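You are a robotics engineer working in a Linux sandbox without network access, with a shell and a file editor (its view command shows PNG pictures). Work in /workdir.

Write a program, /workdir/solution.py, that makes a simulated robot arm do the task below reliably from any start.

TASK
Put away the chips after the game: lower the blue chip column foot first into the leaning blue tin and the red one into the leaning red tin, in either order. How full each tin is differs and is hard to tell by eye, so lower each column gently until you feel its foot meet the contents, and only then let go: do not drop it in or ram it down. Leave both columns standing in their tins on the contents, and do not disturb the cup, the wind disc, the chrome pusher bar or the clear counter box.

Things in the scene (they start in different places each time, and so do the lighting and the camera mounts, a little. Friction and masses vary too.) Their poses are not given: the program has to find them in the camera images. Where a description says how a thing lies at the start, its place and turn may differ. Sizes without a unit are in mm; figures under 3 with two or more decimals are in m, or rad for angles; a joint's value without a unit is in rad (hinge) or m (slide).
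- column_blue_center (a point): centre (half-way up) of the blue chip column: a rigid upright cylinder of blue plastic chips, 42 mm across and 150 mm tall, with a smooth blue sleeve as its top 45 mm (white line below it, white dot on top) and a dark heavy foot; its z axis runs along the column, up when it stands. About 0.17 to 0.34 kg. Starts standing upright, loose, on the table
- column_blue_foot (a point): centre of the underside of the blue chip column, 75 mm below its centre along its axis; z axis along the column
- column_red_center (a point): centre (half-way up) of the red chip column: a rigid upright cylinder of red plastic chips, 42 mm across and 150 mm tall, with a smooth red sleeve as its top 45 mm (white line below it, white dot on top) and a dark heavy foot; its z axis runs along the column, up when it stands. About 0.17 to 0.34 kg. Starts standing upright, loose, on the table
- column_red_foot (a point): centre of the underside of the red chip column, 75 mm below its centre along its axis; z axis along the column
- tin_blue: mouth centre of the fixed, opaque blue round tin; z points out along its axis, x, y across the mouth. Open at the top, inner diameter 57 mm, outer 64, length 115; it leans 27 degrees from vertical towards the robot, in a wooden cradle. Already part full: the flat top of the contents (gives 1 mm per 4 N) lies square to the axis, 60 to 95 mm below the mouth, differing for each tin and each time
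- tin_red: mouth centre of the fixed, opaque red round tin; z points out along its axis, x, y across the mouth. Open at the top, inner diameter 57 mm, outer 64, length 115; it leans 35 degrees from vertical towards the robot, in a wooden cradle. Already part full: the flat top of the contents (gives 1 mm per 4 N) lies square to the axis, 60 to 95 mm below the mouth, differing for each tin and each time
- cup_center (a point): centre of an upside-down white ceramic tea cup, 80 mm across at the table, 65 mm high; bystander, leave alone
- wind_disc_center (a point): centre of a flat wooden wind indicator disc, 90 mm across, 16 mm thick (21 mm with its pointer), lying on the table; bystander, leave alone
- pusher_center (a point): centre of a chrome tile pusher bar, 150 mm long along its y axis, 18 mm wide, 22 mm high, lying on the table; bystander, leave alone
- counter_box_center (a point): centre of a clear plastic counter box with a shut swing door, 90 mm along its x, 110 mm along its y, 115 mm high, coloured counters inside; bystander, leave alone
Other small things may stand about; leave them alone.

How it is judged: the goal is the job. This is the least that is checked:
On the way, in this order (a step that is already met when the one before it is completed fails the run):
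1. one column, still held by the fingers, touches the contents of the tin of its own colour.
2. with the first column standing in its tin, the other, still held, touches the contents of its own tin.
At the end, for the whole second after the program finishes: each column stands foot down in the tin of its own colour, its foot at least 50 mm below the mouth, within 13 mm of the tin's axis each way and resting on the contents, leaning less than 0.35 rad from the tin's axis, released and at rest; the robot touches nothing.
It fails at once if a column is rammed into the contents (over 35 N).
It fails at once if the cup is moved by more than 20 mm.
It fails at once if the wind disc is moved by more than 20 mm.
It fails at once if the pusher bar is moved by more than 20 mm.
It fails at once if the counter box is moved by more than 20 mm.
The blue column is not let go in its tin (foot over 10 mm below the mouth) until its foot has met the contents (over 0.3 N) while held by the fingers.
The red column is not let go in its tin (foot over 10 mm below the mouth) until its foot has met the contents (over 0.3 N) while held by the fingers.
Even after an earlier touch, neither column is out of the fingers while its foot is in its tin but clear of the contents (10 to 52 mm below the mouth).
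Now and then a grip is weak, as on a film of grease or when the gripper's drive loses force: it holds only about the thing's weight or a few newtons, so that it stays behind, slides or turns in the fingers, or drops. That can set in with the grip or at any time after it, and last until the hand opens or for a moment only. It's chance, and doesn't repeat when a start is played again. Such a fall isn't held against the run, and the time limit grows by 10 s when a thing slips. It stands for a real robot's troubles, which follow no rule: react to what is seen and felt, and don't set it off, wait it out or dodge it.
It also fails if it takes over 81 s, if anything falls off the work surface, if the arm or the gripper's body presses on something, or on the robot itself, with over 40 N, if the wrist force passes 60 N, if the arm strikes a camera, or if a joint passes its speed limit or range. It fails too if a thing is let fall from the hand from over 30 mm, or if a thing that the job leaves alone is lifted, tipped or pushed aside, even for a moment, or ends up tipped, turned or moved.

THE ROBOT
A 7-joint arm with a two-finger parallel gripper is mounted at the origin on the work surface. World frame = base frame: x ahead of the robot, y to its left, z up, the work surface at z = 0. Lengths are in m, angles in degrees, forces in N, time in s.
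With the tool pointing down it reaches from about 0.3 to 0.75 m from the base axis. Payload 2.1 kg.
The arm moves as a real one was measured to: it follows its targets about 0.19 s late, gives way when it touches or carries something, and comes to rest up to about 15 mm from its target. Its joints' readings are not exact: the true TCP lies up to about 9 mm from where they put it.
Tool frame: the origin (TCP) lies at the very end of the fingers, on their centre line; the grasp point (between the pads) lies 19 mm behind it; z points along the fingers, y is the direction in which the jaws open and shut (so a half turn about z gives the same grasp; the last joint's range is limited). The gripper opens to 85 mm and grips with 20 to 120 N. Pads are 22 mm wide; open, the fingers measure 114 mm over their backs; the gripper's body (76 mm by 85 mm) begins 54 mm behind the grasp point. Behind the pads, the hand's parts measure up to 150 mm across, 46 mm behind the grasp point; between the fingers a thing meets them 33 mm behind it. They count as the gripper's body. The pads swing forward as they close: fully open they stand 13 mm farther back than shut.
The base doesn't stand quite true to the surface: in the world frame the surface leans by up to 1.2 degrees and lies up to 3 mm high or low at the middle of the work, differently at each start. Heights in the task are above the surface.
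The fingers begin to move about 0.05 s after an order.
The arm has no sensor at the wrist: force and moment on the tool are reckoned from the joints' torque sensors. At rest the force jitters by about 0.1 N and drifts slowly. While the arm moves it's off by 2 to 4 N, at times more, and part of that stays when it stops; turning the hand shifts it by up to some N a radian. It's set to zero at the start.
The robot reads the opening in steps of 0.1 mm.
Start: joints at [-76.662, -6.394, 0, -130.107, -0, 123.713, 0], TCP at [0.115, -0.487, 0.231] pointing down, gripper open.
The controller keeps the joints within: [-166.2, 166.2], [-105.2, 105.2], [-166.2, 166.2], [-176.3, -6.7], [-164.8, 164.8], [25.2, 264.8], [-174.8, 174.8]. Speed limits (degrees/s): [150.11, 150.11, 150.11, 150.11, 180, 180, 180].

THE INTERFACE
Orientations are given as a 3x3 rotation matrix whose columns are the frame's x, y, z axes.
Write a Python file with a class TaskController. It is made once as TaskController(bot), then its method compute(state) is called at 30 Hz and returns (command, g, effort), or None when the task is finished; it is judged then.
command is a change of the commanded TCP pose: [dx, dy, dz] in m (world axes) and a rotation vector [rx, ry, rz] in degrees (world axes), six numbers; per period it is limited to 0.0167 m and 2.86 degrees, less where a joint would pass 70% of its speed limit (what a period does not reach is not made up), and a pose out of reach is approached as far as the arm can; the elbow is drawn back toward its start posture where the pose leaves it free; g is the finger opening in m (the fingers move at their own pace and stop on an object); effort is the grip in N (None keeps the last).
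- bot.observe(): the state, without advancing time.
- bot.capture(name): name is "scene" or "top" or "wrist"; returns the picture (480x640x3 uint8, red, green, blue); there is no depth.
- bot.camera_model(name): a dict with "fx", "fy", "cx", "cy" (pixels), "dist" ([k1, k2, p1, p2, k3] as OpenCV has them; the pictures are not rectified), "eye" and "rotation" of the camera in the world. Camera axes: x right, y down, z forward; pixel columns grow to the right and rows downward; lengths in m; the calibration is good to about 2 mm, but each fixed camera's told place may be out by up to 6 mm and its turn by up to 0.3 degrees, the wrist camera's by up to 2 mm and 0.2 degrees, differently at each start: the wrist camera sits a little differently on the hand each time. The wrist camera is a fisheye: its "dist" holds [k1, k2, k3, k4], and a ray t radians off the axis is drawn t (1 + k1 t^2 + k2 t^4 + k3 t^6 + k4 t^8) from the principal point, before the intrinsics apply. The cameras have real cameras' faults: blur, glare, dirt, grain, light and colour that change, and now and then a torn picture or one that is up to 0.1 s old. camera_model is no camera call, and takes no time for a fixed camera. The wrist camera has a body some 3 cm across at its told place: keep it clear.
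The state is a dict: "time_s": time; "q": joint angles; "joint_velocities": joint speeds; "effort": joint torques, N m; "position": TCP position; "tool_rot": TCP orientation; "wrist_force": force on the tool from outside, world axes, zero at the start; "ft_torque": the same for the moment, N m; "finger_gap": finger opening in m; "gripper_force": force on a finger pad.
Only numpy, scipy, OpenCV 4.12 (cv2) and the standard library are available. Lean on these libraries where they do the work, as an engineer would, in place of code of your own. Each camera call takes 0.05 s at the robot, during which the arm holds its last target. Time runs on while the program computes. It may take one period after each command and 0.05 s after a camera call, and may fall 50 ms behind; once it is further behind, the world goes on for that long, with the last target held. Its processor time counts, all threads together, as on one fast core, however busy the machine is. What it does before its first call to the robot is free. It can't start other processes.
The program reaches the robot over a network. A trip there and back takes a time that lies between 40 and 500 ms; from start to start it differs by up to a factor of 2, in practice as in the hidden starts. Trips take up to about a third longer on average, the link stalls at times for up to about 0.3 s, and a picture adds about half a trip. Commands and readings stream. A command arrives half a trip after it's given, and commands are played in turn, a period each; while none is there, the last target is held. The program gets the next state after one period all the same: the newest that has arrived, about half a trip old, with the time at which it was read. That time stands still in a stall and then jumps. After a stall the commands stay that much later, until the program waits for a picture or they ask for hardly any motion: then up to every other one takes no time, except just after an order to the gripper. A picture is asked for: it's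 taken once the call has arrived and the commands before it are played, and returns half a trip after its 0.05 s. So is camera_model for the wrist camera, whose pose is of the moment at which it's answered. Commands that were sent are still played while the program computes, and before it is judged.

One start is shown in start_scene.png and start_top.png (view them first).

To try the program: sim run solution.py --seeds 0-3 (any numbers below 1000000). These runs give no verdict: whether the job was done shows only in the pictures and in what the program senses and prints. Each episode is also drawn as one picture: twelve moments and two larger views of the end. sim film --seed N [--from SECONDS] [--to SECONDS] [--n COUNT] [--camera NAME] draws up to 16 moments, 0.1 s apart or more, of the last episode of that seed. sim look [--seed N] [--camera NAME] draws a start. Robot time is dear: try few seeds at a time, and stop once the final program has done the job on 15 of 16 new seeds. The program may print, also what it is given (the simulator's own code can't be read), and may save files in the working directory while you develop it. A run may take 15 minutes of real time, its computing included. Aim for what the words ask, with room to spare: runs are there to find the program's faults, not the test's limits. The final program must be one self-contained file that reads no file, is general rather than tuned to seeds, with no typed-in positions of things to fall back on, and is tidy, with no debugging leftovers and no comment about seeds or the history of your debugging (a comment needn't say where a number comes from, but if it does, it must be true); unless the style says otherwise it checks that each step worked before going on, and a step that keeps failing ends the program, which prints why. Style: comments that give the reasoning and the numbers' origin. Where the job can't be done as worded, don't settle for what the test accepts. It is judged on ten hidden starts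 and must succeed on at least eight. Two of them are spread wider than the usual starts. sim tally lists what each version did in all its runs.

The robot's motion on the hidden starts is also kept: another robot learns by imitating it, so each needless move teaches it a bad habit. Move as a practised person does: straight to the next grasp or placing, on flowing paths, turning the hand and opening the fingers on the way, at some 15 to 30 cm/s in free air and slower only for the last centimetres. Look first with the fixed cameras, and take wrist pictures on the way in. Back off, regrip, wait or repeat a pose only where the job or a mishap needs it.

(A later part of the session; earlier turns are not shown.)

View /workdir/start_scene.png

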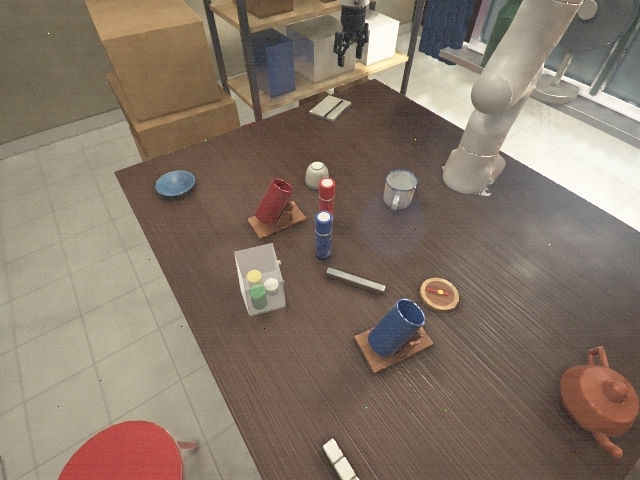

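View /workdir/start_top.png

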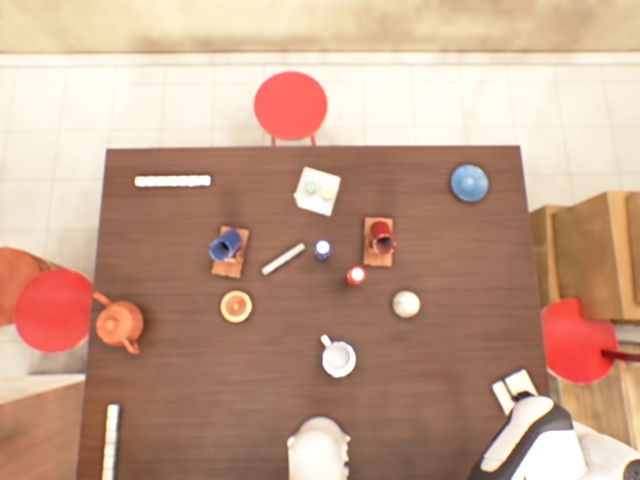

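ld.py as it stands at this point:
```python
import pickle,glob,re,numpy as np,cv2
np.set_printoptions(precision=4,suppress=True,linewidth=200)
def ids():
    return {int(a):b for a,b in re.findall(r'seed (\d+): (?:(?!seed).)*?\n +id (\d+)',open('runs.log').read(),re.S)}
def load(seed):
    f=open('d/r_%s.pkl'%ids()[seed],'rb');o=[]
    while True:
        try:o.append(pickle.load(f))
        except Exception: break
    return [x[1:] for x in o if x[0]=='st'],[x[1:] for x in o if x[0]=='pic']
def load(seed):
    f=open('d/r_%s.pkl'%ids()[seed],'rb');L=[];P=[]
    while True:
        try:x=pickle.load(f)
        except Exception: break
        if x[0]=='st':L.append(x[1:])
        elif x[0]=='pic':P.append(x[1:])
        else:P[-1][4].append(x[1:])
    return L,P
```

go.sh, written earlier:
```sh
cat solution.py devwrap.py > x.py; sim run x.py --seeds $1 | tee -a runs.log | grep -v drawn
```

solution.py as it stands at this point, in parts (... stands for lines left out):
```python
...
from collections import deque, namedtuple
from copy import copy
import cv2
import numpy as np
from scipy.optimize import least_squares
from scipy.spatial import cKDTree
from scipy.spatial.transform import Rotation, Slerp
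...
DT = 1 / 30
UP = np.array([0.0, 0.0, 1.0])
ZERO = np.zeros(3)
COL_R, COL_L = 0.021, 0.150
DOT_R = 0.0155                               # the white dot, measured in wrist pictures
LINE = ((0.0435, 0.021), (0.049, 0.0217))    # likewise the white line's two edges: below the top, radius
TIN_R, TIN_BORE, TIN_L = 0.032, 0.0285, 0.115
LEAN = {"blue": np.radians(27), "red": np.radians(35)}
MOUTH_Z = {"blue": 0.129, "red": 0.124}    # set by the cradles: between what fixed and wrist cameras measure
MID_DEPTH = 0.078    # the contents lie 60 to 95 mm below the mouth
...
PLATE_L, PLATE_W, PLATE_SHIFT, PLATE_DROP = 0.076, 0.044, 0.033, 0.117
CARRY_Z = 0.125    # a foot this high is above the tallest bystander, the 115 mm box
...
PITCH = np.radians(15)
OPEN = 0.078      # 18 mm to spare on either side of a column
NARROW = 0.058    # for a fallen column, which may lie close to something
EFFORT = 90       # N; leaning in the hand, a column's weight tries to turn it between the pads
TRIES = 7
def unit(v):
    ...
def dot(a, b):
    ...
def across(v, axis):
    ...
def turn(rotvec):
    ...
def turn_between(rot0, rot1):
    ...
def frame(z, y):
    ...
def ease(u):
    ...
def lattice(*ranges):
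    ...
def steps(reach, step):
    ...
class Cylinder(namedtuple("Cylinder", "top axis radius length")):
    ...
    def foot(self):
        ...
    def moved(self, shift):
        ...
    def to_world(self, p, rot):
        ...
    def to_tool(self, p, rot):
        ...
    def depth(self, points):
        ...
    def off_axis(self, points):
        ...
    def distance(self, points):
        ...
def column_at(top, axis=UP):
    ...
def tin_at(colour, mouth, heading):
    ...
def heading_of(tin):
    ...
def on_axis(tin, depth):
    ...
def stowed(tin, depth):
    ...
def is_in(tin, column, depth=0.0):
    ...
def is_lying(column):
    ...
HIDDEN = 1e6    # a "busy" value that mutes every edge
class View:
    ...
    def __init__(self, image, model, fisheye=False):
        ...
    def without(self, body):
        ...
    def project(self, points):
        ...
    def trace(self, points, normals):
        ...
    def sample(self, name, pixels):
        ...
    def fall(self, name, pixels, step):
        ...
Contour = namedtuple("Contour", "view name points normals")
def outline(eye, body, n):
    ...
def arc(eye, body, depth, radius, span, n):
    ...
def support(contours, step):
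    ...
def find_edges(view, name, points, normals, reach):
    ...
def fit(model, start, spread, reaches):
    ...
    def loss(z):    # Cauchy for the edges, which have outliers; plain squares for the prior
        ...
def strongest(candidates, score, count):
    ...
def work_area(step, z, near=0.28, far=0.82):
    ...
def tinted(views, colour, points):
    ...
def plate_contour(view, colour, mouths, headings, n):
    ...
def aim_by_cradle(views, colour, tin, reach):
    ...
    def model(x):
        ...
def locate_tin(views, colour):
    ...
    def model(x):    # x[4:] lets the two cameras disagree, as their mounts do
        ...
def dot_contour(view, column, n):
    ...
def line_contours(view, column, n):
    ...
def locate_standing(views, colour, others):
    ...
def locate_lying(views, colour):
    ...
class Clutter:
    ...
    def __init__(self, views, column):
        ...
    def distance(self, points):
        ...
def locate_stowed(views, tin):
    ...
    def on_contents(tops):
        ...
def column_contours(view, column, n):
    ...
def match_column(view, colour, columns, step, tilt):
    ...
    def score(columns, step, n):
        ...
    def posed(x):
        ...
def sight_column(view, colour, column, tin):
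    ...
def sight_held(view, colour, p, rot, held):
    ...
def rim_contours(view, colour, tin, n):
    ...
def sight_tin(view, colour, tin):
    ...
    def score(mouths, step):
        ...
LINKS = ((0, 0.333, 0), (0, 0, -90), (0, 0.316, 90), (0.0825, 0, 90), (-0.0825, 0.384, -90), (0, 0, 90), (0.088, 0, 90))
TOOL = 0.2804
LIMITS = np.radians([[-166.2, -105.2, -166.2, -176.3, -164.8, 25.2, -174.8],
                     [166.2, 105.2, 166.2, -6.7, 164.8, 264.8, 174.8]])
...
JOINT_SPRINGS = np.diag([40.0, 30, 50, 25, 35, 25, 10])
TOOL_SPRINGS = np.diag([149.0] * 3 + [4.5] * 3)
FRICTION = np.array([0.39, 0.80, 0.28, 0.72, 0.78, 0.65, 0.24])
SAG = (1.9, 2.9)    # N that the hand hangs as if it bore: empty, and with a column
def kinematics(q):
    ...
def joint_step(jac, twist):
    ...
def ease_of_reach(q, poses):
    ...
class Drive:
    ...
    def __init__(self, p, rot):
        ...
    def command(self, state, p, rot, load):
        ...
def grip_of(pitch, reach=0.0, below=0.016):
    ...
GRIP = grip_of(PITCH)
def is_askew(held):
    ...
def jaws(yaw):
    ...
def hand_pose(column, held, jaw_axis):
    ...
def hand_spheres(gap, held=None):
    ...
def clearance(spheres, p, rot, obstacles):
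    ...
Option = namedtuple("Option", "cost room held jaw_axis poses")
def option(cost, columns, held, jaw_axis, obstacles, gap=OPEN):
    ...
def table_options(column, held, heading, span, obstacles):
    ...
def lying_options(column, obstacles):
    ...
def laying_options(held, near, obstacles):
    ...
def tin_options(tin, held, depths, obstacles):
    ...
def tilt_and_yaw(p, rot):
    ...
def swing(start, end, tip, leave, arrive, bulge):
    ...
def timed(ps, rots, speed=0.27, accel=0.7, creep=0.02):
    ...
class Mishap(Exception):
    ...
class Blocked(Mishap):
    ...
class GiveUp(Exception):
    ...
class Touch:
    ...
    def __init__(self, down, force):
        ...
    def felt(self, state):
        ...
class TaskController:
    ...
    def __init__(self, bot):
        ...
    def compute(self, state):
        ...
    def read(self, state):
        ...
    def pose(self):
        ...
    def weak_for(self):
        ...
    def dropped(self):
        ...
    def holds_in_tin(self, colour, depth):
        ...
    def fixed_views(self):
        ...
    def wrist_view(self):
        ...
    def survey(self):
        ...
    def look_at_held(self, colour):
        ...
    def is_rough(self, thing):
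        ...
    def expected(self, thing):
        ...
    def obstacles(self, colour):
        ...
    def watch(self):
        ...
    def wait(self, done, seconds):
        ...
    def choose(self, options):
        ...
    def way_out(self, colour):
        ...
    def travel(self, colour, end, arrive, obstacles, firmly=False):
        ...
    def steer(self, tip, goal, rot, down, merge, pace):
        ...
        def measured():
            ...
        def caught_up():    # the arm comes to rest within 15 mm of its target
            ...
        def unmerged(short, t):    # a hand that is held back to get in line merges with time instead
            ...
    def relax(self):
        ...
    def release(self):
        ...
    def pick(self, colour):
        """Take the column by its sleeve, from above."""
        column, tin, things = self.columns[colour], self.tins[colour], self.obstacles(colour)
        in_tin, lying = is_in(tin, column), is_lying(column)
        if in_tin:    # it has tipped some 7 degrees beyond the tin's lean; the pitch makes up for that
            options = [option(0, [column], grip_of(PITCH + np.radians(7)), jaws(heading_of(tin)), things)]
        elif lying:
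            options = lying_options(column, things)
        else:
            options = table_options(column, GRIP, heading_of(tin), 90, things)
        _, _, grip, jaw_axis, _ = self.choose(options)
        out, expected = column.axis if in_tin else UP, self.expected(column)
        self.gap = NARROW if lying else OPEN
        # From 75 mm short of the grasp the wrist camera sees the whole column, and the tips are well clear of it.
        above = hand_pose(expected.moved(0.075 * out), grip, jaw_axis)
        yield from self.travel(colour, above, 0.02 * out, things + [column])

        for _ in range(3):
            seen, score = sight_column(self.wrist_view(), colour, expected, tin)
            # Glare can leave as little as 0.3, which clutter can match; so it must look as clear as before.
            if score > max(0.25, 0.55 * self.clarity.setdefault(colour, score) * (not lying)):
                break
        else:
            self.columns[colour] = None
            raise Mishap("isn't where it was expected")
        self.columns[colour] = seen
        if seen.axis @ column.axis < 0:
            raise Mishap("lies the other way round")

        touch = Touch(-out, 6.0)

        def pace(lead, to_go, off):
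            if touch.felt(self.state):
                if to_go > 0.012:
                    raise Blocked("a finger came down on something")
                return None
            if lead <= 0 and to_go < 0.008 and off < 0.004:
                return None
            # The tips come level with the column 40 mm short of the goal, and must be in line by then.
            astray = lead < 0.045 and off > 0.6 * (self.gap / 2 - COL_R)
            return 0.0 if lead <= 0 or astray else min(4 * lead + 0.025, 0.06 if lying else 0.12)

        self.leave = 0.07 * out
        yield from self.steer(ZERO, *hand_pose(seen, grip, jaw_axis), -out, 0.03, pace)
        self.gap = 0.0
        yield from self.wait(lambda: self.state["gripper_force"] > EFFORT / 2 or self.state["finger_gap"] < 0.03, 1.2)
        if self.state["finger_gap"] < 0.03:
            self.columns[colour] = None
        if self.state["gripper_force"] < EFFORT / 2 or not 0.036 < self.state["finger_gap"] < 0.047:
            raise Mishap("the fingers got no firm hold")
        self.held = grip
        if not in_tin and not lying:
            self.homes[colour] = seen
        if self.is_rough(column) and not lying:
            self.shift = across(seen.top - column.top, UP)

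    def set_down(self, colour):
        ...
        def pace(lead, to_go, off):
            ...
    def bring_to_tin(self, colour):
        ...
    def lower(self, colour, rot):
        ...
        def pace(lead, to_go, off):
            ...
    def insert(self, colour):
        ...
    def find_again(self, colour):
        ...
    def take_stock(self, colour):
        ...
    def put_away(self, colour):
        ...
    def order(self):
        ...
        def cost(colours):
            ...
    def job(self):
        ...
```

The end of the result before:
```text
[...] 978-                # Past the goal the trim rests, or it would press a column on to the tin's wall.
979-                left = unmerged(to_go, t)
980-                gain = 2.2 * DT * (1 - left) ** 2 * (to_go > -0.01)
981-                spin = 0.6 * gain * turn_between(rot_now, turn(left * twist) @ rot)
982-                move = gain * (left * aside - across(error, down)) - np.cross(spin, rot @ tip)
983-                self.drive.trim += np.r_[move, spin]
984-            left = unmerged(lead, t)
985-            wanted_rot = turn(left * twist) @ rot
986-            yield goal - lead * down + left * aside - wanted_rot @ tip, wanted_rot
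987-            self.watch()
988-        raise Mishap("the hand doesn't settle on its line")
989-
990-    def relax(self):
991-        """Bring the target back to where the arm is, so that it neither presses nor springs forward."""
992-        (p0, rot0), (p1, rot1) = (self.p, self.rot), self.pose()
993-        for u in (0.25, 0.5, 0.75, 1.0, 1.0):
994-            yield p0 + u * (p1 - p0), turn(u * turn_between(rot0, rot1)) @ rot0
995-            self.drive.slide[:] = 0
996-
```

```bash
cd /workdir && python3 - <<'E'
exec(open('edl.py').read())
rep("# From 75 mm short of the grasp the wrist camera sees the whole column, and the tips are well clear of it.","# The picture is taken 75 mm short of the grasp, where the fingertips are still 35 mm from the column.")
save()
E
sim run solution.py --seeds 100-103 | tee -a final.log
```

```text
seed 100: ran (23.2 s, 0.43 s of it while the program computed)
  peaks (forces smoothed over 0.04 s; joint_speed as a share of its limit): {'wrist_N': 5.89, 'joint_speed': 0.35}
  printed:
    10.4 s, red column: met the contents 59 mm down.
    20.8 s, blue column: met the contents 87 mm down.
    Both columns were let go on the contents of their tins.
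seed 101: ran (24.53 s, 0.45 s of it while the program computed)
  peaks (forces smoothed over 0.04 s; joint_speed as a share of its limit): {'wrist_N': 8.59, 'joint_speed': 0.34}
  printed:
    11.5 s, blue column: met the contents 86 mm down.
    22.1 s, red column: met the contents 70 mm down.
    Both columns were let go on the contents of their tins.
seed 102: ran (25.94 s, 0.44 s of it while the program computed)
  peaks (forces smoothed over 0.04 s; joint_speed as a share of its limit): {'wrist_N': 9.57, 'joint_speed': 0.36}
  printed:
    12.5 s, blue column: met the contents 91 mm down.
    23.2 s, red column: met the contents 90 mm down.
    Both columns were let go on the contents of their tins.
seed 103: ran (25.11 s, 0.43 s of it while the program computed)
  peaks (forces smoothed over 0.04 s; joint_speed as a share of its limit): {'wrist_N': 8.23, 'joint_speed': 0.43}
  printed:
    11.5 s, red column: met the contents 80 mm down.
    22.3 s, blue column: met the contents 84 mm down.
    Both columns were let go on the contents of their tins.
seed 100 drawn, picture: /workdir/pics/film_92_100.png
seed 101 drawn, picture: /workdir/pics/film_92_101.png
seed 102 drawn, picture: /workdir/pics/film_92_102.png
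seed 103 drawn, picture: /workdir/pics/film_92_103.png
4 run
```

View /workdir/pics/film_92_100.png

```bash
cd /workdir && sim run solution.py --seeds 104-109 | tee -a final.log; sim tally | tail -2
```

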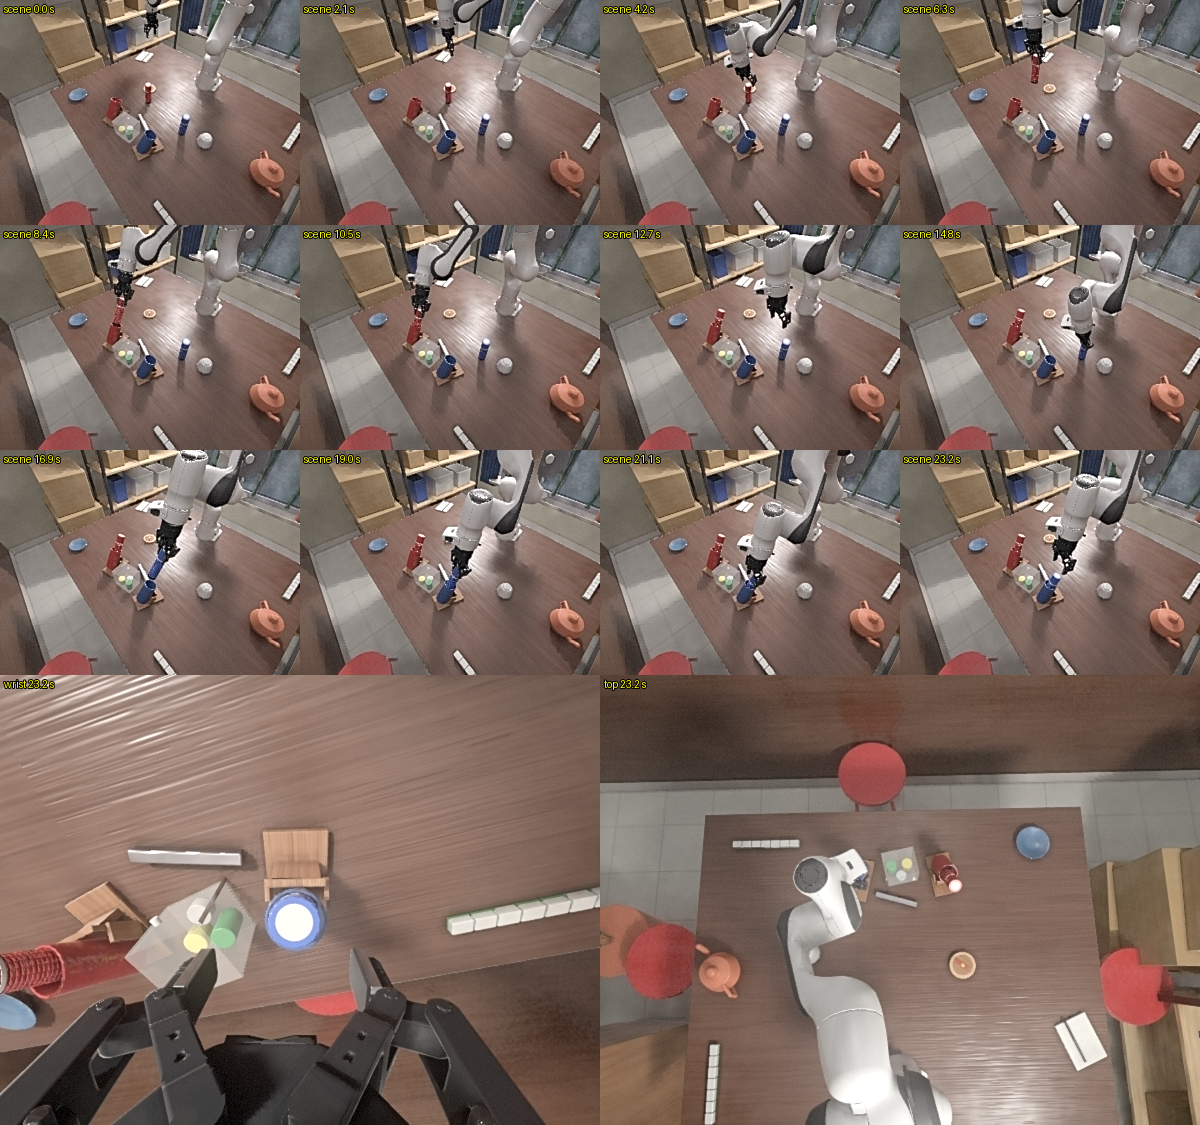

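```text
seed 104: ran (23.47 s, 0.42 s of it while the program computed)
  peaks (forces smoothed over 0.04 s; joint_speed as a share of its limit): {'wrist_N': 5.72, 'joint_speed': 0.3}
  printed:
    11.2 s, red column: met the contents 93 mm down.
    20.9 s, blue column: met the contents 61 mm down.
    Both columns were let go on the contents of their tins.
seed 105: ran (28.39 s, 0.6 s of it while the program computed)
  peaks (forces smoothed over 0.04 s; joint_speed as a share of its limit): {'wrist_N': 9.16, 'joint_speed': 0.3}
  printed:
    11.6 s, red column: met the contents 73 mm down.
    16.4 s, blue column: the grip has gone weak.
    16.6 s, blue column: slipped out of the fingers.
    25.6 s, blue column: met the contents 83 mm down.
    Both columns were let go on the contents of their tins.
seed 106: ran (25.12 s, 0.38 s of it while the program computed)
  peaks (forces smoothed over 0.04 s; joint_speed as a share of its limit): {'wrist_N': 7.74, 'joint_speed': 0.28}
  printed:
    11.2 s, red column: met the contents 71 mm down.
    22.4 s, blue column: met the contents 97 mm down.
    Both columns were let go on the contents of their tins.
seed 107: ran (23.68 s, 0.43 s of it while the program computed)
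  peaks (forces smoothed over 0.04 s; joint_speed as a share of its limit): {'wrist_N': 6.28, 'joint_speed': 0.36}
  printed:
    11.5 s, red column: met the contents 87 mm down.
    21.2 s, blue column: met the contents 68 mm down.
    Both columns were let go on the contents of their tins.
seed 108: ran (22.79 s, 0.42 s of it while the program computed)
  peaks (forces smoothed over 0.04 s; joint_speed as a share of its limit): {'wrist_N': 6.47, 'joint_speed': 0.32}
  printed:
    10.6 s, red column: met the contents 76 mm down.
    20.4 s, blue column: met the contents 74 mm down.
    Both columns were let go on the contents of their tins.
seed 109: ran (23.07 s, 0.4 s of it while the program computed)
  peaks (forces smoothed over 0.04 s; joint_speed as a share of its limit): {'wrist_N': 8.04, 'joint_speed': 0.23}
  printed:
    11.2 s, red column: met the contents 60 mm down.
    20.7 s, blue column: met the contents 48 mm down.
    Both columns were let go on the contents of their tins.
seed 104 drawn, picture: /workdir/pics/film_98_104.png
seed 105 drawn, picture: /workdir/pics/film_98_105.png
seed 106 drawn, picture: /workdir/pics/film_98_106.png
seed 107 drawn, picture: /workdir/pics/film_98_107.png
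seed 108 drawn, picture: /workdir/pics/film_98_108.png
seed 109 drawn, picture: /workdir/pics/film_98_109.png
6 run
version 19, x.py: 4 runs, on seeds 11,13-15; peak wrist force 23 N, highest fall 142 mm, largest shift of a thing to be left alone 106 mm
version 20, solution.py as it stands: 10 runs, on seeds 100-109; peak wrist force 10 N, highest fall 2 mm, largest shift of a thing to be left alone 0 mm
```

```bash
cd /workdir && sim film --seed 109 --from 18.5 --to 23 --n 16 --camera scene; sim film --seed 105 --from 14.5 --to 21 --n 16 --camera scene; cat ov.py pl.py
```

View /workdir/pics/film_98_109.png

```text
picture: /workdir/pics/part_3_109.png
picture: /workdir/pics/part_4_105.png
import sys;from vv import *
ims=[]
for a_ in sys.argv[1:]:
    s,*sel=a_.split(':');L,P=load(int(s));W=[p for p in P if p[0]=='wrist']
    for w in ([W[int(i)] for i in sel[0].split(',')] if sel else W):
        v,p,rot=wv(w);cons=[];txt='%s t%.0f'%(s,w[2]['time_s'])
        for name,a,r,q in w[4]:
            r=Cylinder(*r);cons+=rim_contours(v,a[0],r,20)[:1] if name=='sight_tin' else column_contours(v,r,6);txt+=' %.2f'%q
        im=draw(w[1],cons,(215,160,425,400),1.8); cv2.putText(im,txt,(5,20),0,.6,(255,255,0),2); ims.append(im)
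sheet(ims,5)
import sys;from ld import *;from plot import *
L,P=load(int(sys.argv[1]))
if len(sys.argv)>2: L=[l for l in L if float(sys.argv[2])<l[0]['time_s']<float(sys.argv[3])]
g=lambda k:np.array([l[0][k] for l in L]);t=g('time_s');R=g('tool_rot');p=g('position');C=np.array([l[1] for l in L])
Cd=np.column_stack([np.interp(t-.27,t,c) for c in C.T]);tl=lambda v:np.einsum('nij,ni->nj',R,v)
v=np.column_stack([np.gradient(c,t+np.arange(len(t))*1e-6) for c in p.T])
plot([('pos',t,p),('speed',t,np.clip(np.linalg.norm(v,axis=1),0,.4)),('err',t,np.clip((p-Cd)*1e3,-15,15)),('trim',t,np.array([l[4][:3] for l in L])*1e3),('lead',t,np.array([l[5][:3] for l in L])*1e3),('F tool',t,tl(g('wrist_force'))),('gap, gf',t,np.c_[g('finger_gap')*1e3,g('gripper_force')])],'pics/z.png',H=170)
```

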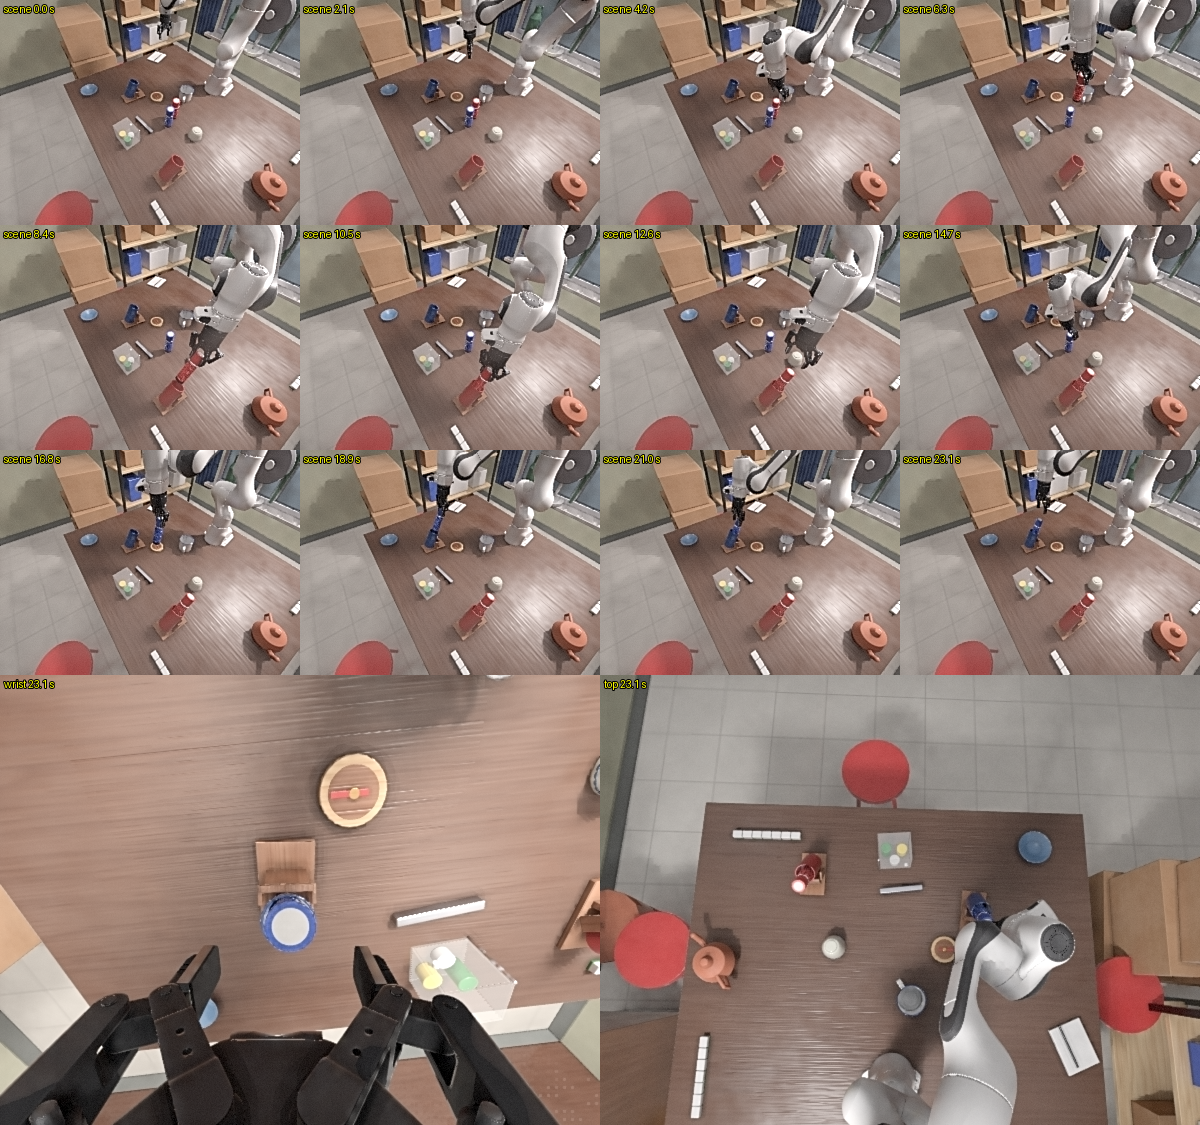

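```bash
cd /workdir && sh go.sh 109 && sim tally | tail -2 && python3 pl.py 109 17 23 && cp pics/z.png pics/z1.png && python3 ov.py 109 && python3 - <<'E'
from ld import *
import numpy as np
np.set_printoptions(precision=4,suppress=True)
L,P=load(109)
for w in P:
    if w[0]=='wrist':
        for name,a,r,q in w[4]:
            print(round(w[2]['time_s'],1),name,a[0],[x[0] for x in a[1:] if isinstance(x,tuple)],r[0],r[1],round(q,2),w[2]['position'])
E
```

View /workdir/pics/part_4_105.png

```text
seed 109: ran (23.07 s, 0.4 s of it while the program computed)
  peaks (forces smoothed over 0.04 s; joint_speed as a share of its limit): {'wrist_N': 8.04, 'joint_speed': 0.23}
  printed:
    id 864703
    11.2 s, red column: met the contents 60 mm down.
    20.7 s, blue column: met the contents 48 mm down.
    Both columns were let go on the contents of their tins.
1 run
version 20, solution.py as it stands: 10 runs, on seeds 100-109; peak wrist force 10 N, highest fall 2 mm, largest shift of a thing to be left alone 0 mm
version 21, x.py: 1 runs, on seeds 109; peak wrist force 8 N, highest fall 0 mm, largest shift of a thing to be left alone 0 mm
3.8 sight_column red [array([0.4104, 0.0325, 0.15  ]), array([0.626 , 0.288 , 0.1188])] [0.4261 0.027  0.1465] [0. 0. 1.] 0.87 [0.4069 0.0329 0.193 ]
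7.8 sight_held red [array([-0.0041,  0.    , -0.0345])] [0.5431 0.2811 0.2959] [-0.5733  0.0189  0.8191] 0.87 [0.5593 0.2802 0.2619]
7.8 sight_tin red [array([0.6417, 0.2824, 0.1188])] [0.6441 0.2928 0.125 ] [-0.5736 -0.0033  0.8192] 0.43 [0.5593 0.2802 0.2619]
14.0 sight_column blue [array([0.4988, 0.054 , 0.15  ]), array([ 0.5152, -0.2796,  0.1268])] [0.4931 0.0573 0.1477] [0. 0. 1.] 0.79 [0.4969 0.051  0.1932]
18.0 sight_held blue [array([-0.0041,  0.    , -0.0345])] [ 0.4548 -0.2746  0.3218] [-0.4651  0.0484  0.8839] 0.75 [ 0.4656 -0.2763  0.287 ]
18.0 sight_tin blue [array([ 0.5252, -0.2819,  0.1268])] [ 0.5321 -0.2744  0.126 ] [-0.4524  0.0378  0.891 ] 0.41 [ 0.4656 -0.2763  0.287 ]
21.8 sight_column blue [array([ 0.4656, -0.2712,  0.2051]), array([ 0.5321, -0.2744,  0.126 ])] [ 0.4776 -0.2685  0.2133] [-0.5053  0.0461  0.8617] 1.0 [ 0.4649 -0.273   0.2608]
```

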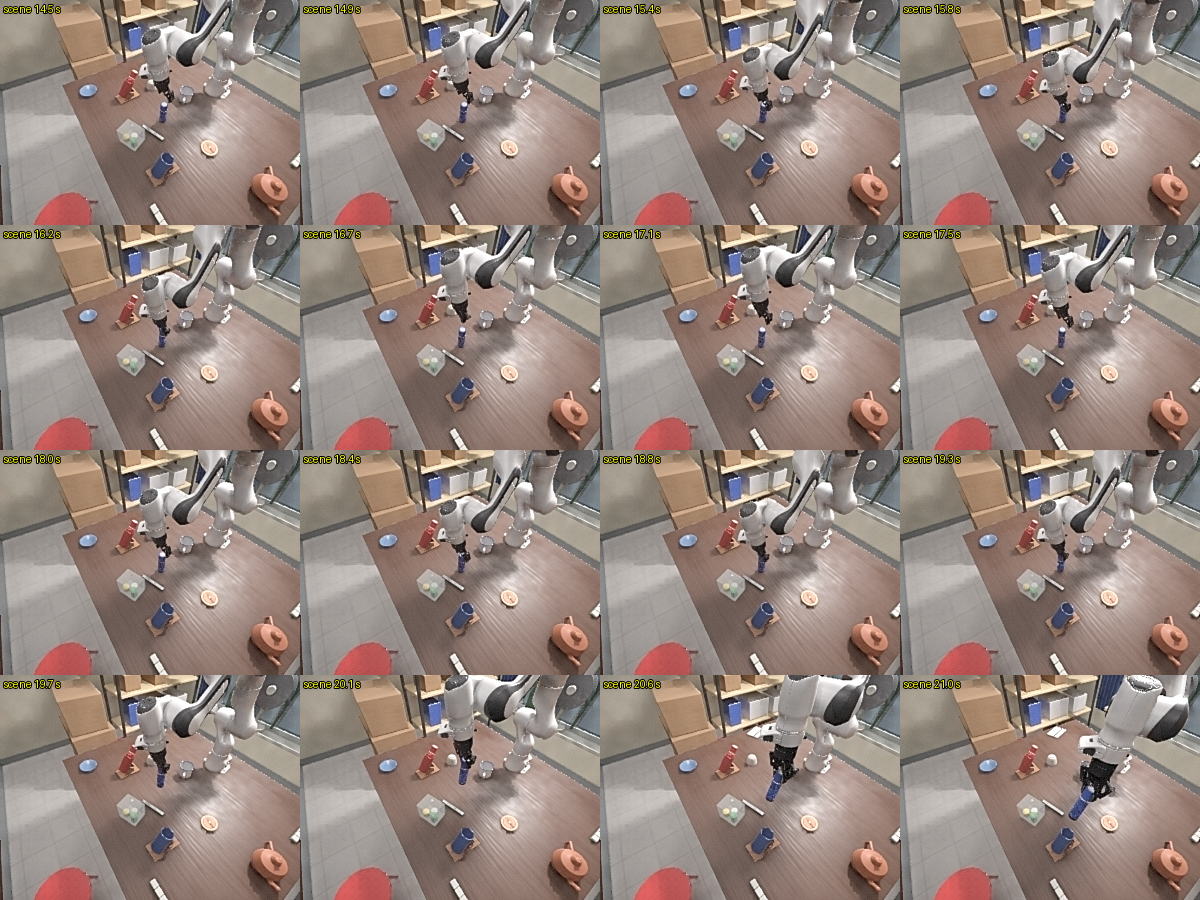

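View /workdir/pics/z.png

View /workdir/pics/z1.png

```bash
cd /workdir && grep -h "DBG touch" runs.log | awk '{print $4*1000}' | sort -n | tr '\n' ' '; cat vv.py t3.py ld.py
```

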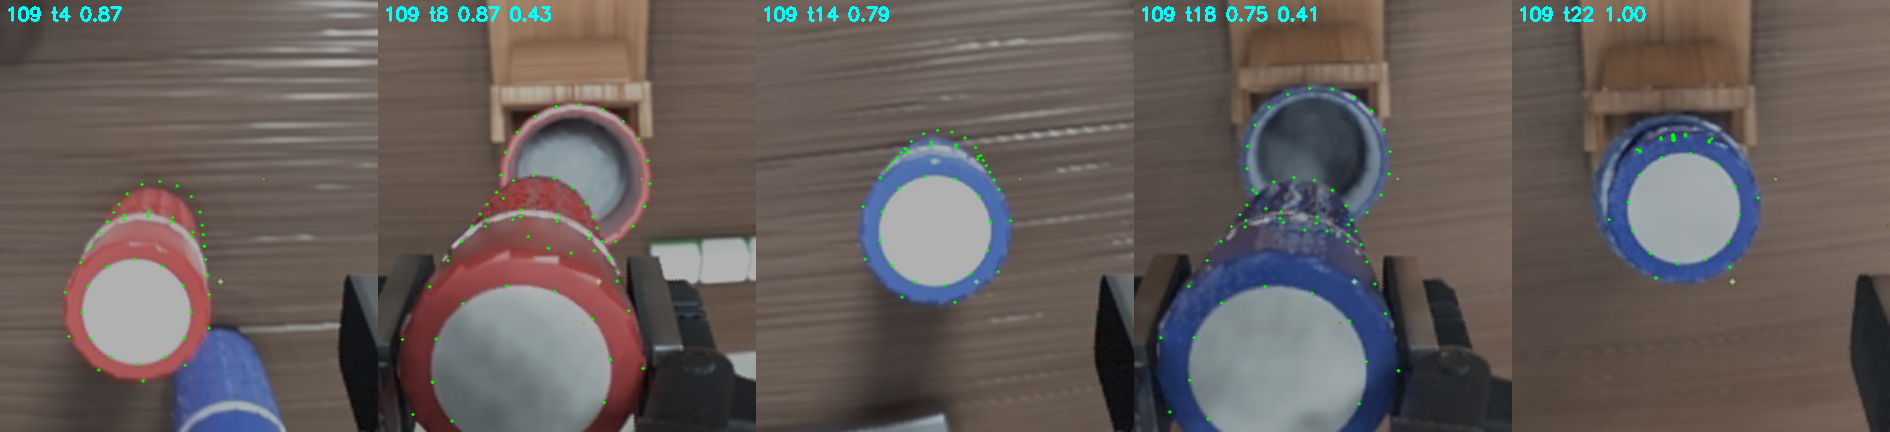

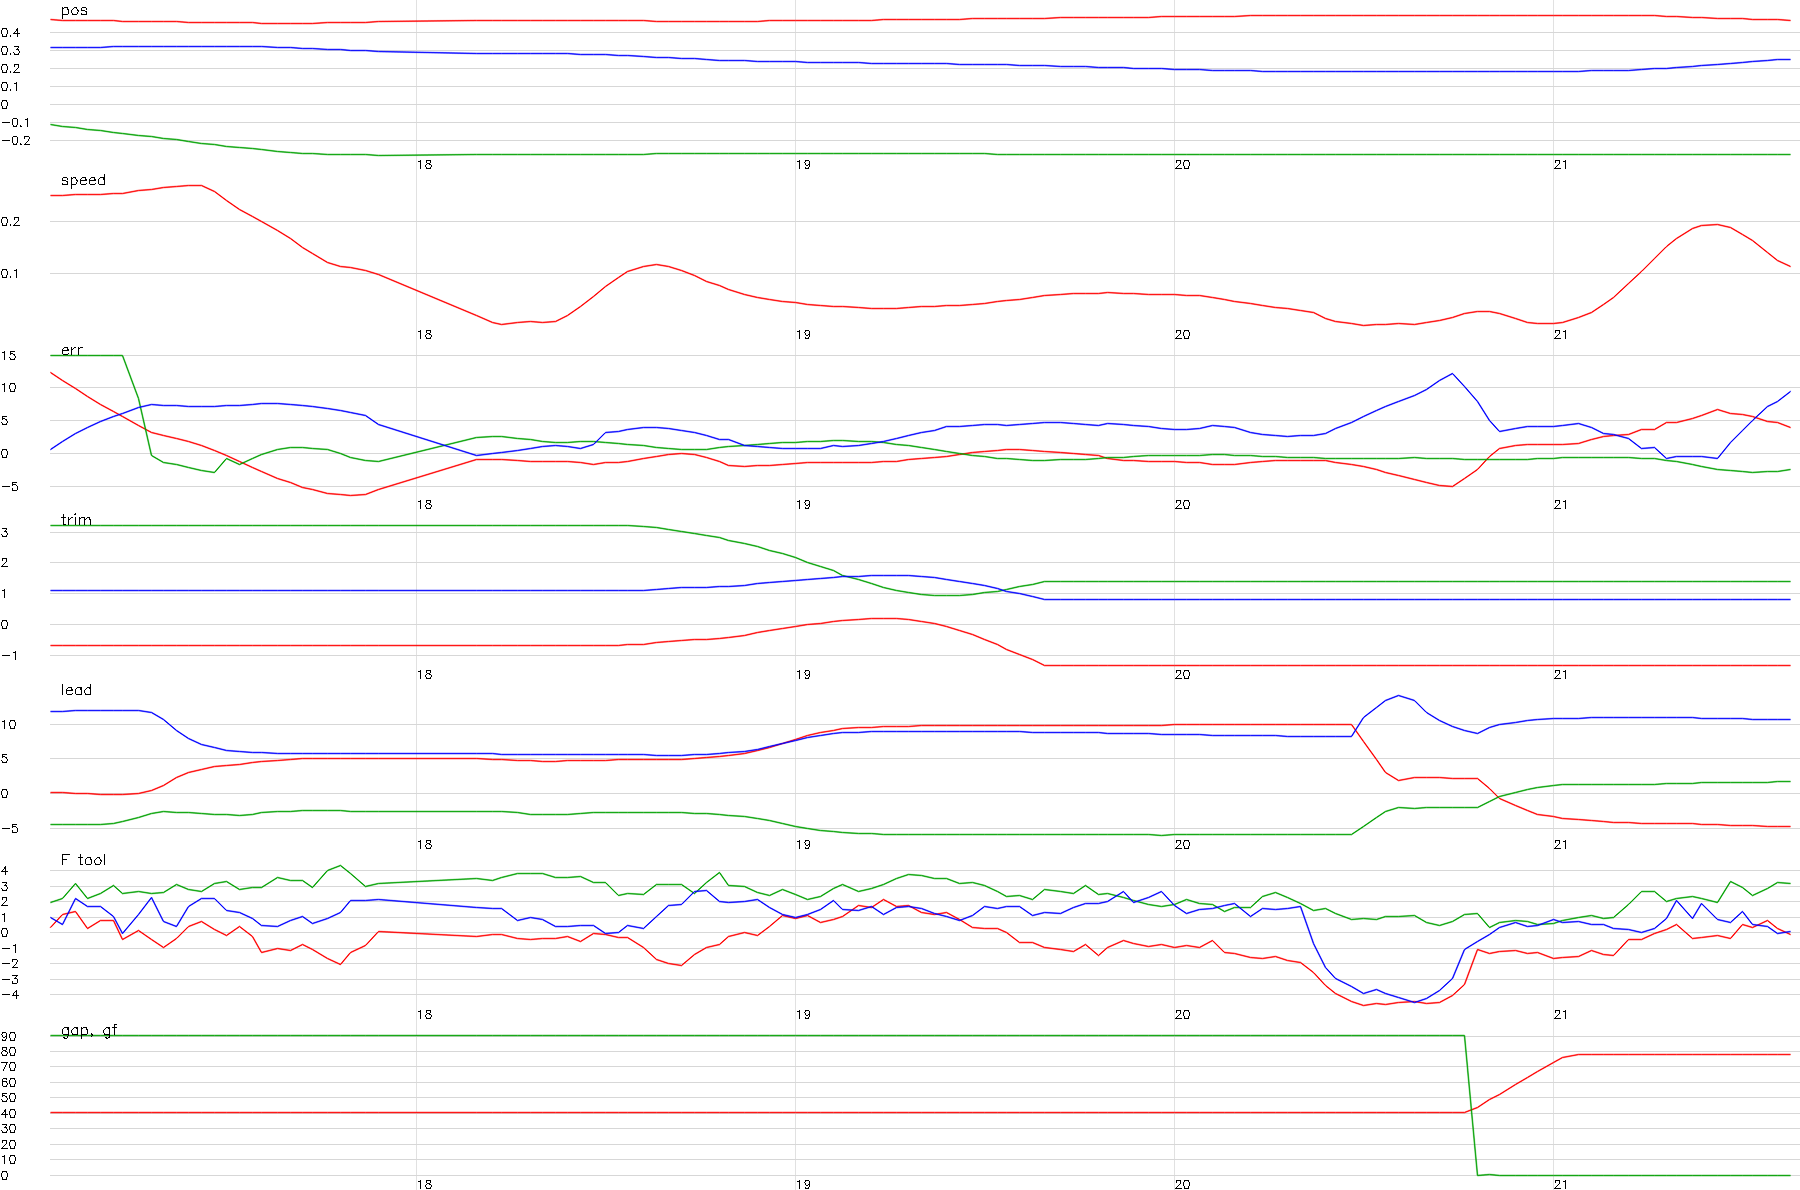

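```text
55.2 56.3 57.4 57.7 58.4 59.3 59.4 59.4 59.9 60.8 61 62.3 62.3 62.6 63.9 64.4 66.8 67.5 68 68.7 69.1 69.6 70.3 70.4 70.9 71.9 72 73.8 75.3 75.7 76.1 76.3 76.5 77 77.2 77.3 77.4 78.1 79.1 79.5 80 80.4 80.8 81 84.4 85.4 86.8 87.5 87.7 88 88.1 89.1 89.4 90.2 90.7 93.4 from ld import *
import solution as S
from solution import *
def wv(P):
    _,im,st,lens,objs,held=P
    p,rot=st['position'],st['tool_rot']
    return View(im,dict(lens,eye=p+rot@lens['eye'],rotation=rot@lens['rotation']),True),p,rot
def draw(im,cons,box=(190,110,460,480),z=1.5):
    im=cv2.resize(im[box[1]:box[3],box[0]:box[2],::-1],None,fx=z,fy=z,interpolation=cv2.INTER_CUBIC)
    for c in cons:
        for u in c.view.project(c.points).reshape(-1,2): cv2.circle(im,tuple(np.round(((u-box[:2]+.5)*z-.5)*8).astype(int)),8,(0,255,0),-1,cv2.LINE_AA,3)
    return im
def sheet(ims,n,fn='pics/z.png'):
    ims=ims+[0*ims[0]]*(-len(ims)%n); cv2.imwrite(fn,np.vstack([np.hstack(ims[i:i+n]) for i in range(0,len(ims),n)]))
from vv import *
import solution as S,sys
S.print=lambda *a:0
R={'sight_column':[],'sight_held':[],'sight_tin':[]}
for s in [2,4,5,6,7]+list(range(20,36)):
    L,P=load(s)
    for w in P:
        for name,a,r,q in w[4]:
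            if name not in sys.argv: 
                if name=='sight_held': col=Cylinder(*r)
                continue
            a=[Cylinder(*x) if isinstance(x,tuple) else x for x in a];v,p,rot=wv(w);r=Cylinder(*r)
            if name=='sight_column':
                if a[1].axis[2]<.99 or s==24 and w[2]['time_s']>5: continue
                n,q2=sight_column(v,*a);f=max(sight_column(v,a[0],n.moved(d),a[2])[1] for d in (rot[:,1]*.075,-rot[:,1]*.075))
                R[name].append((s,np.linalg.norm(n.top-r.top)*1e3,q,q2,f))
            if name=='sight_held':
                n,q2=sight_held(v,*a);col=n;R[name].append((s,np.linalg.norm(n.foot-r.foot)*1e3,q,q2,0))
            if name=='sight_tin':
                v=v.without(col);n,q2=sight_tin(v,*a);f=max(sight_tin(v,a[0],n.moved(d))[1] for d in (rot[:,1]*.04,-rot[:,1]*.04,-rot[:,0]*.04))
                d=n.top-r.top;R[name].append((s,np.linalg.norm(across(d,n.axis))*1e3,q,q2,f,d@n.axis*1e3,(n.top[2]-MOUTH_Z[a[0]])*1e3))
for k,x in R.items():
    if x:
        x=np.array(x);print(k,len(x),'true',np.percentile(x[:,3],[0,10,50]),'false',np.percentile(x[:,4],[50,90,100]),'z',x[:,-1].mean(),x[:,-1].std());print(x[np.argsort(-x[:,1])[:4]].round(2));print(x[np.argsort(x[:,3]-x[:,4])[:3]].round(2))
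import pickle,glob,re,numpy as np,cv2
np.set_printoptions(precision=4,suppress=True,linewidth=200)
def ids():
    return {int(a):b for a,b in re.findall(r'seed (\d+): (?:(?!seed).)*?\n +id (\d+)',open('runs.log').read(),re.S)}
def load(seed):
    f=open('d/r_%s.pkl'%ids()[seed],'rb');o=[]
    while True:
        try:o.append(pickle.load(f))
        except Exception: break
    return [x[1:] for x in o if x[0]=='st'],[x[1:] for x in o if x[0]=='pic']
def load(seed):
    f=open('d/r_%s.pkl'%ids()[seed],'rb');L=[];P=[]
    while True:
        try:x=pickle.load(f)
        except Exception: break
        if x[0]=='st':L.append(x[1:])
        elif x[0]=='pic':P.append(x[1:])
        else:P[-1][4].append(x[1:])
    return L,P
```

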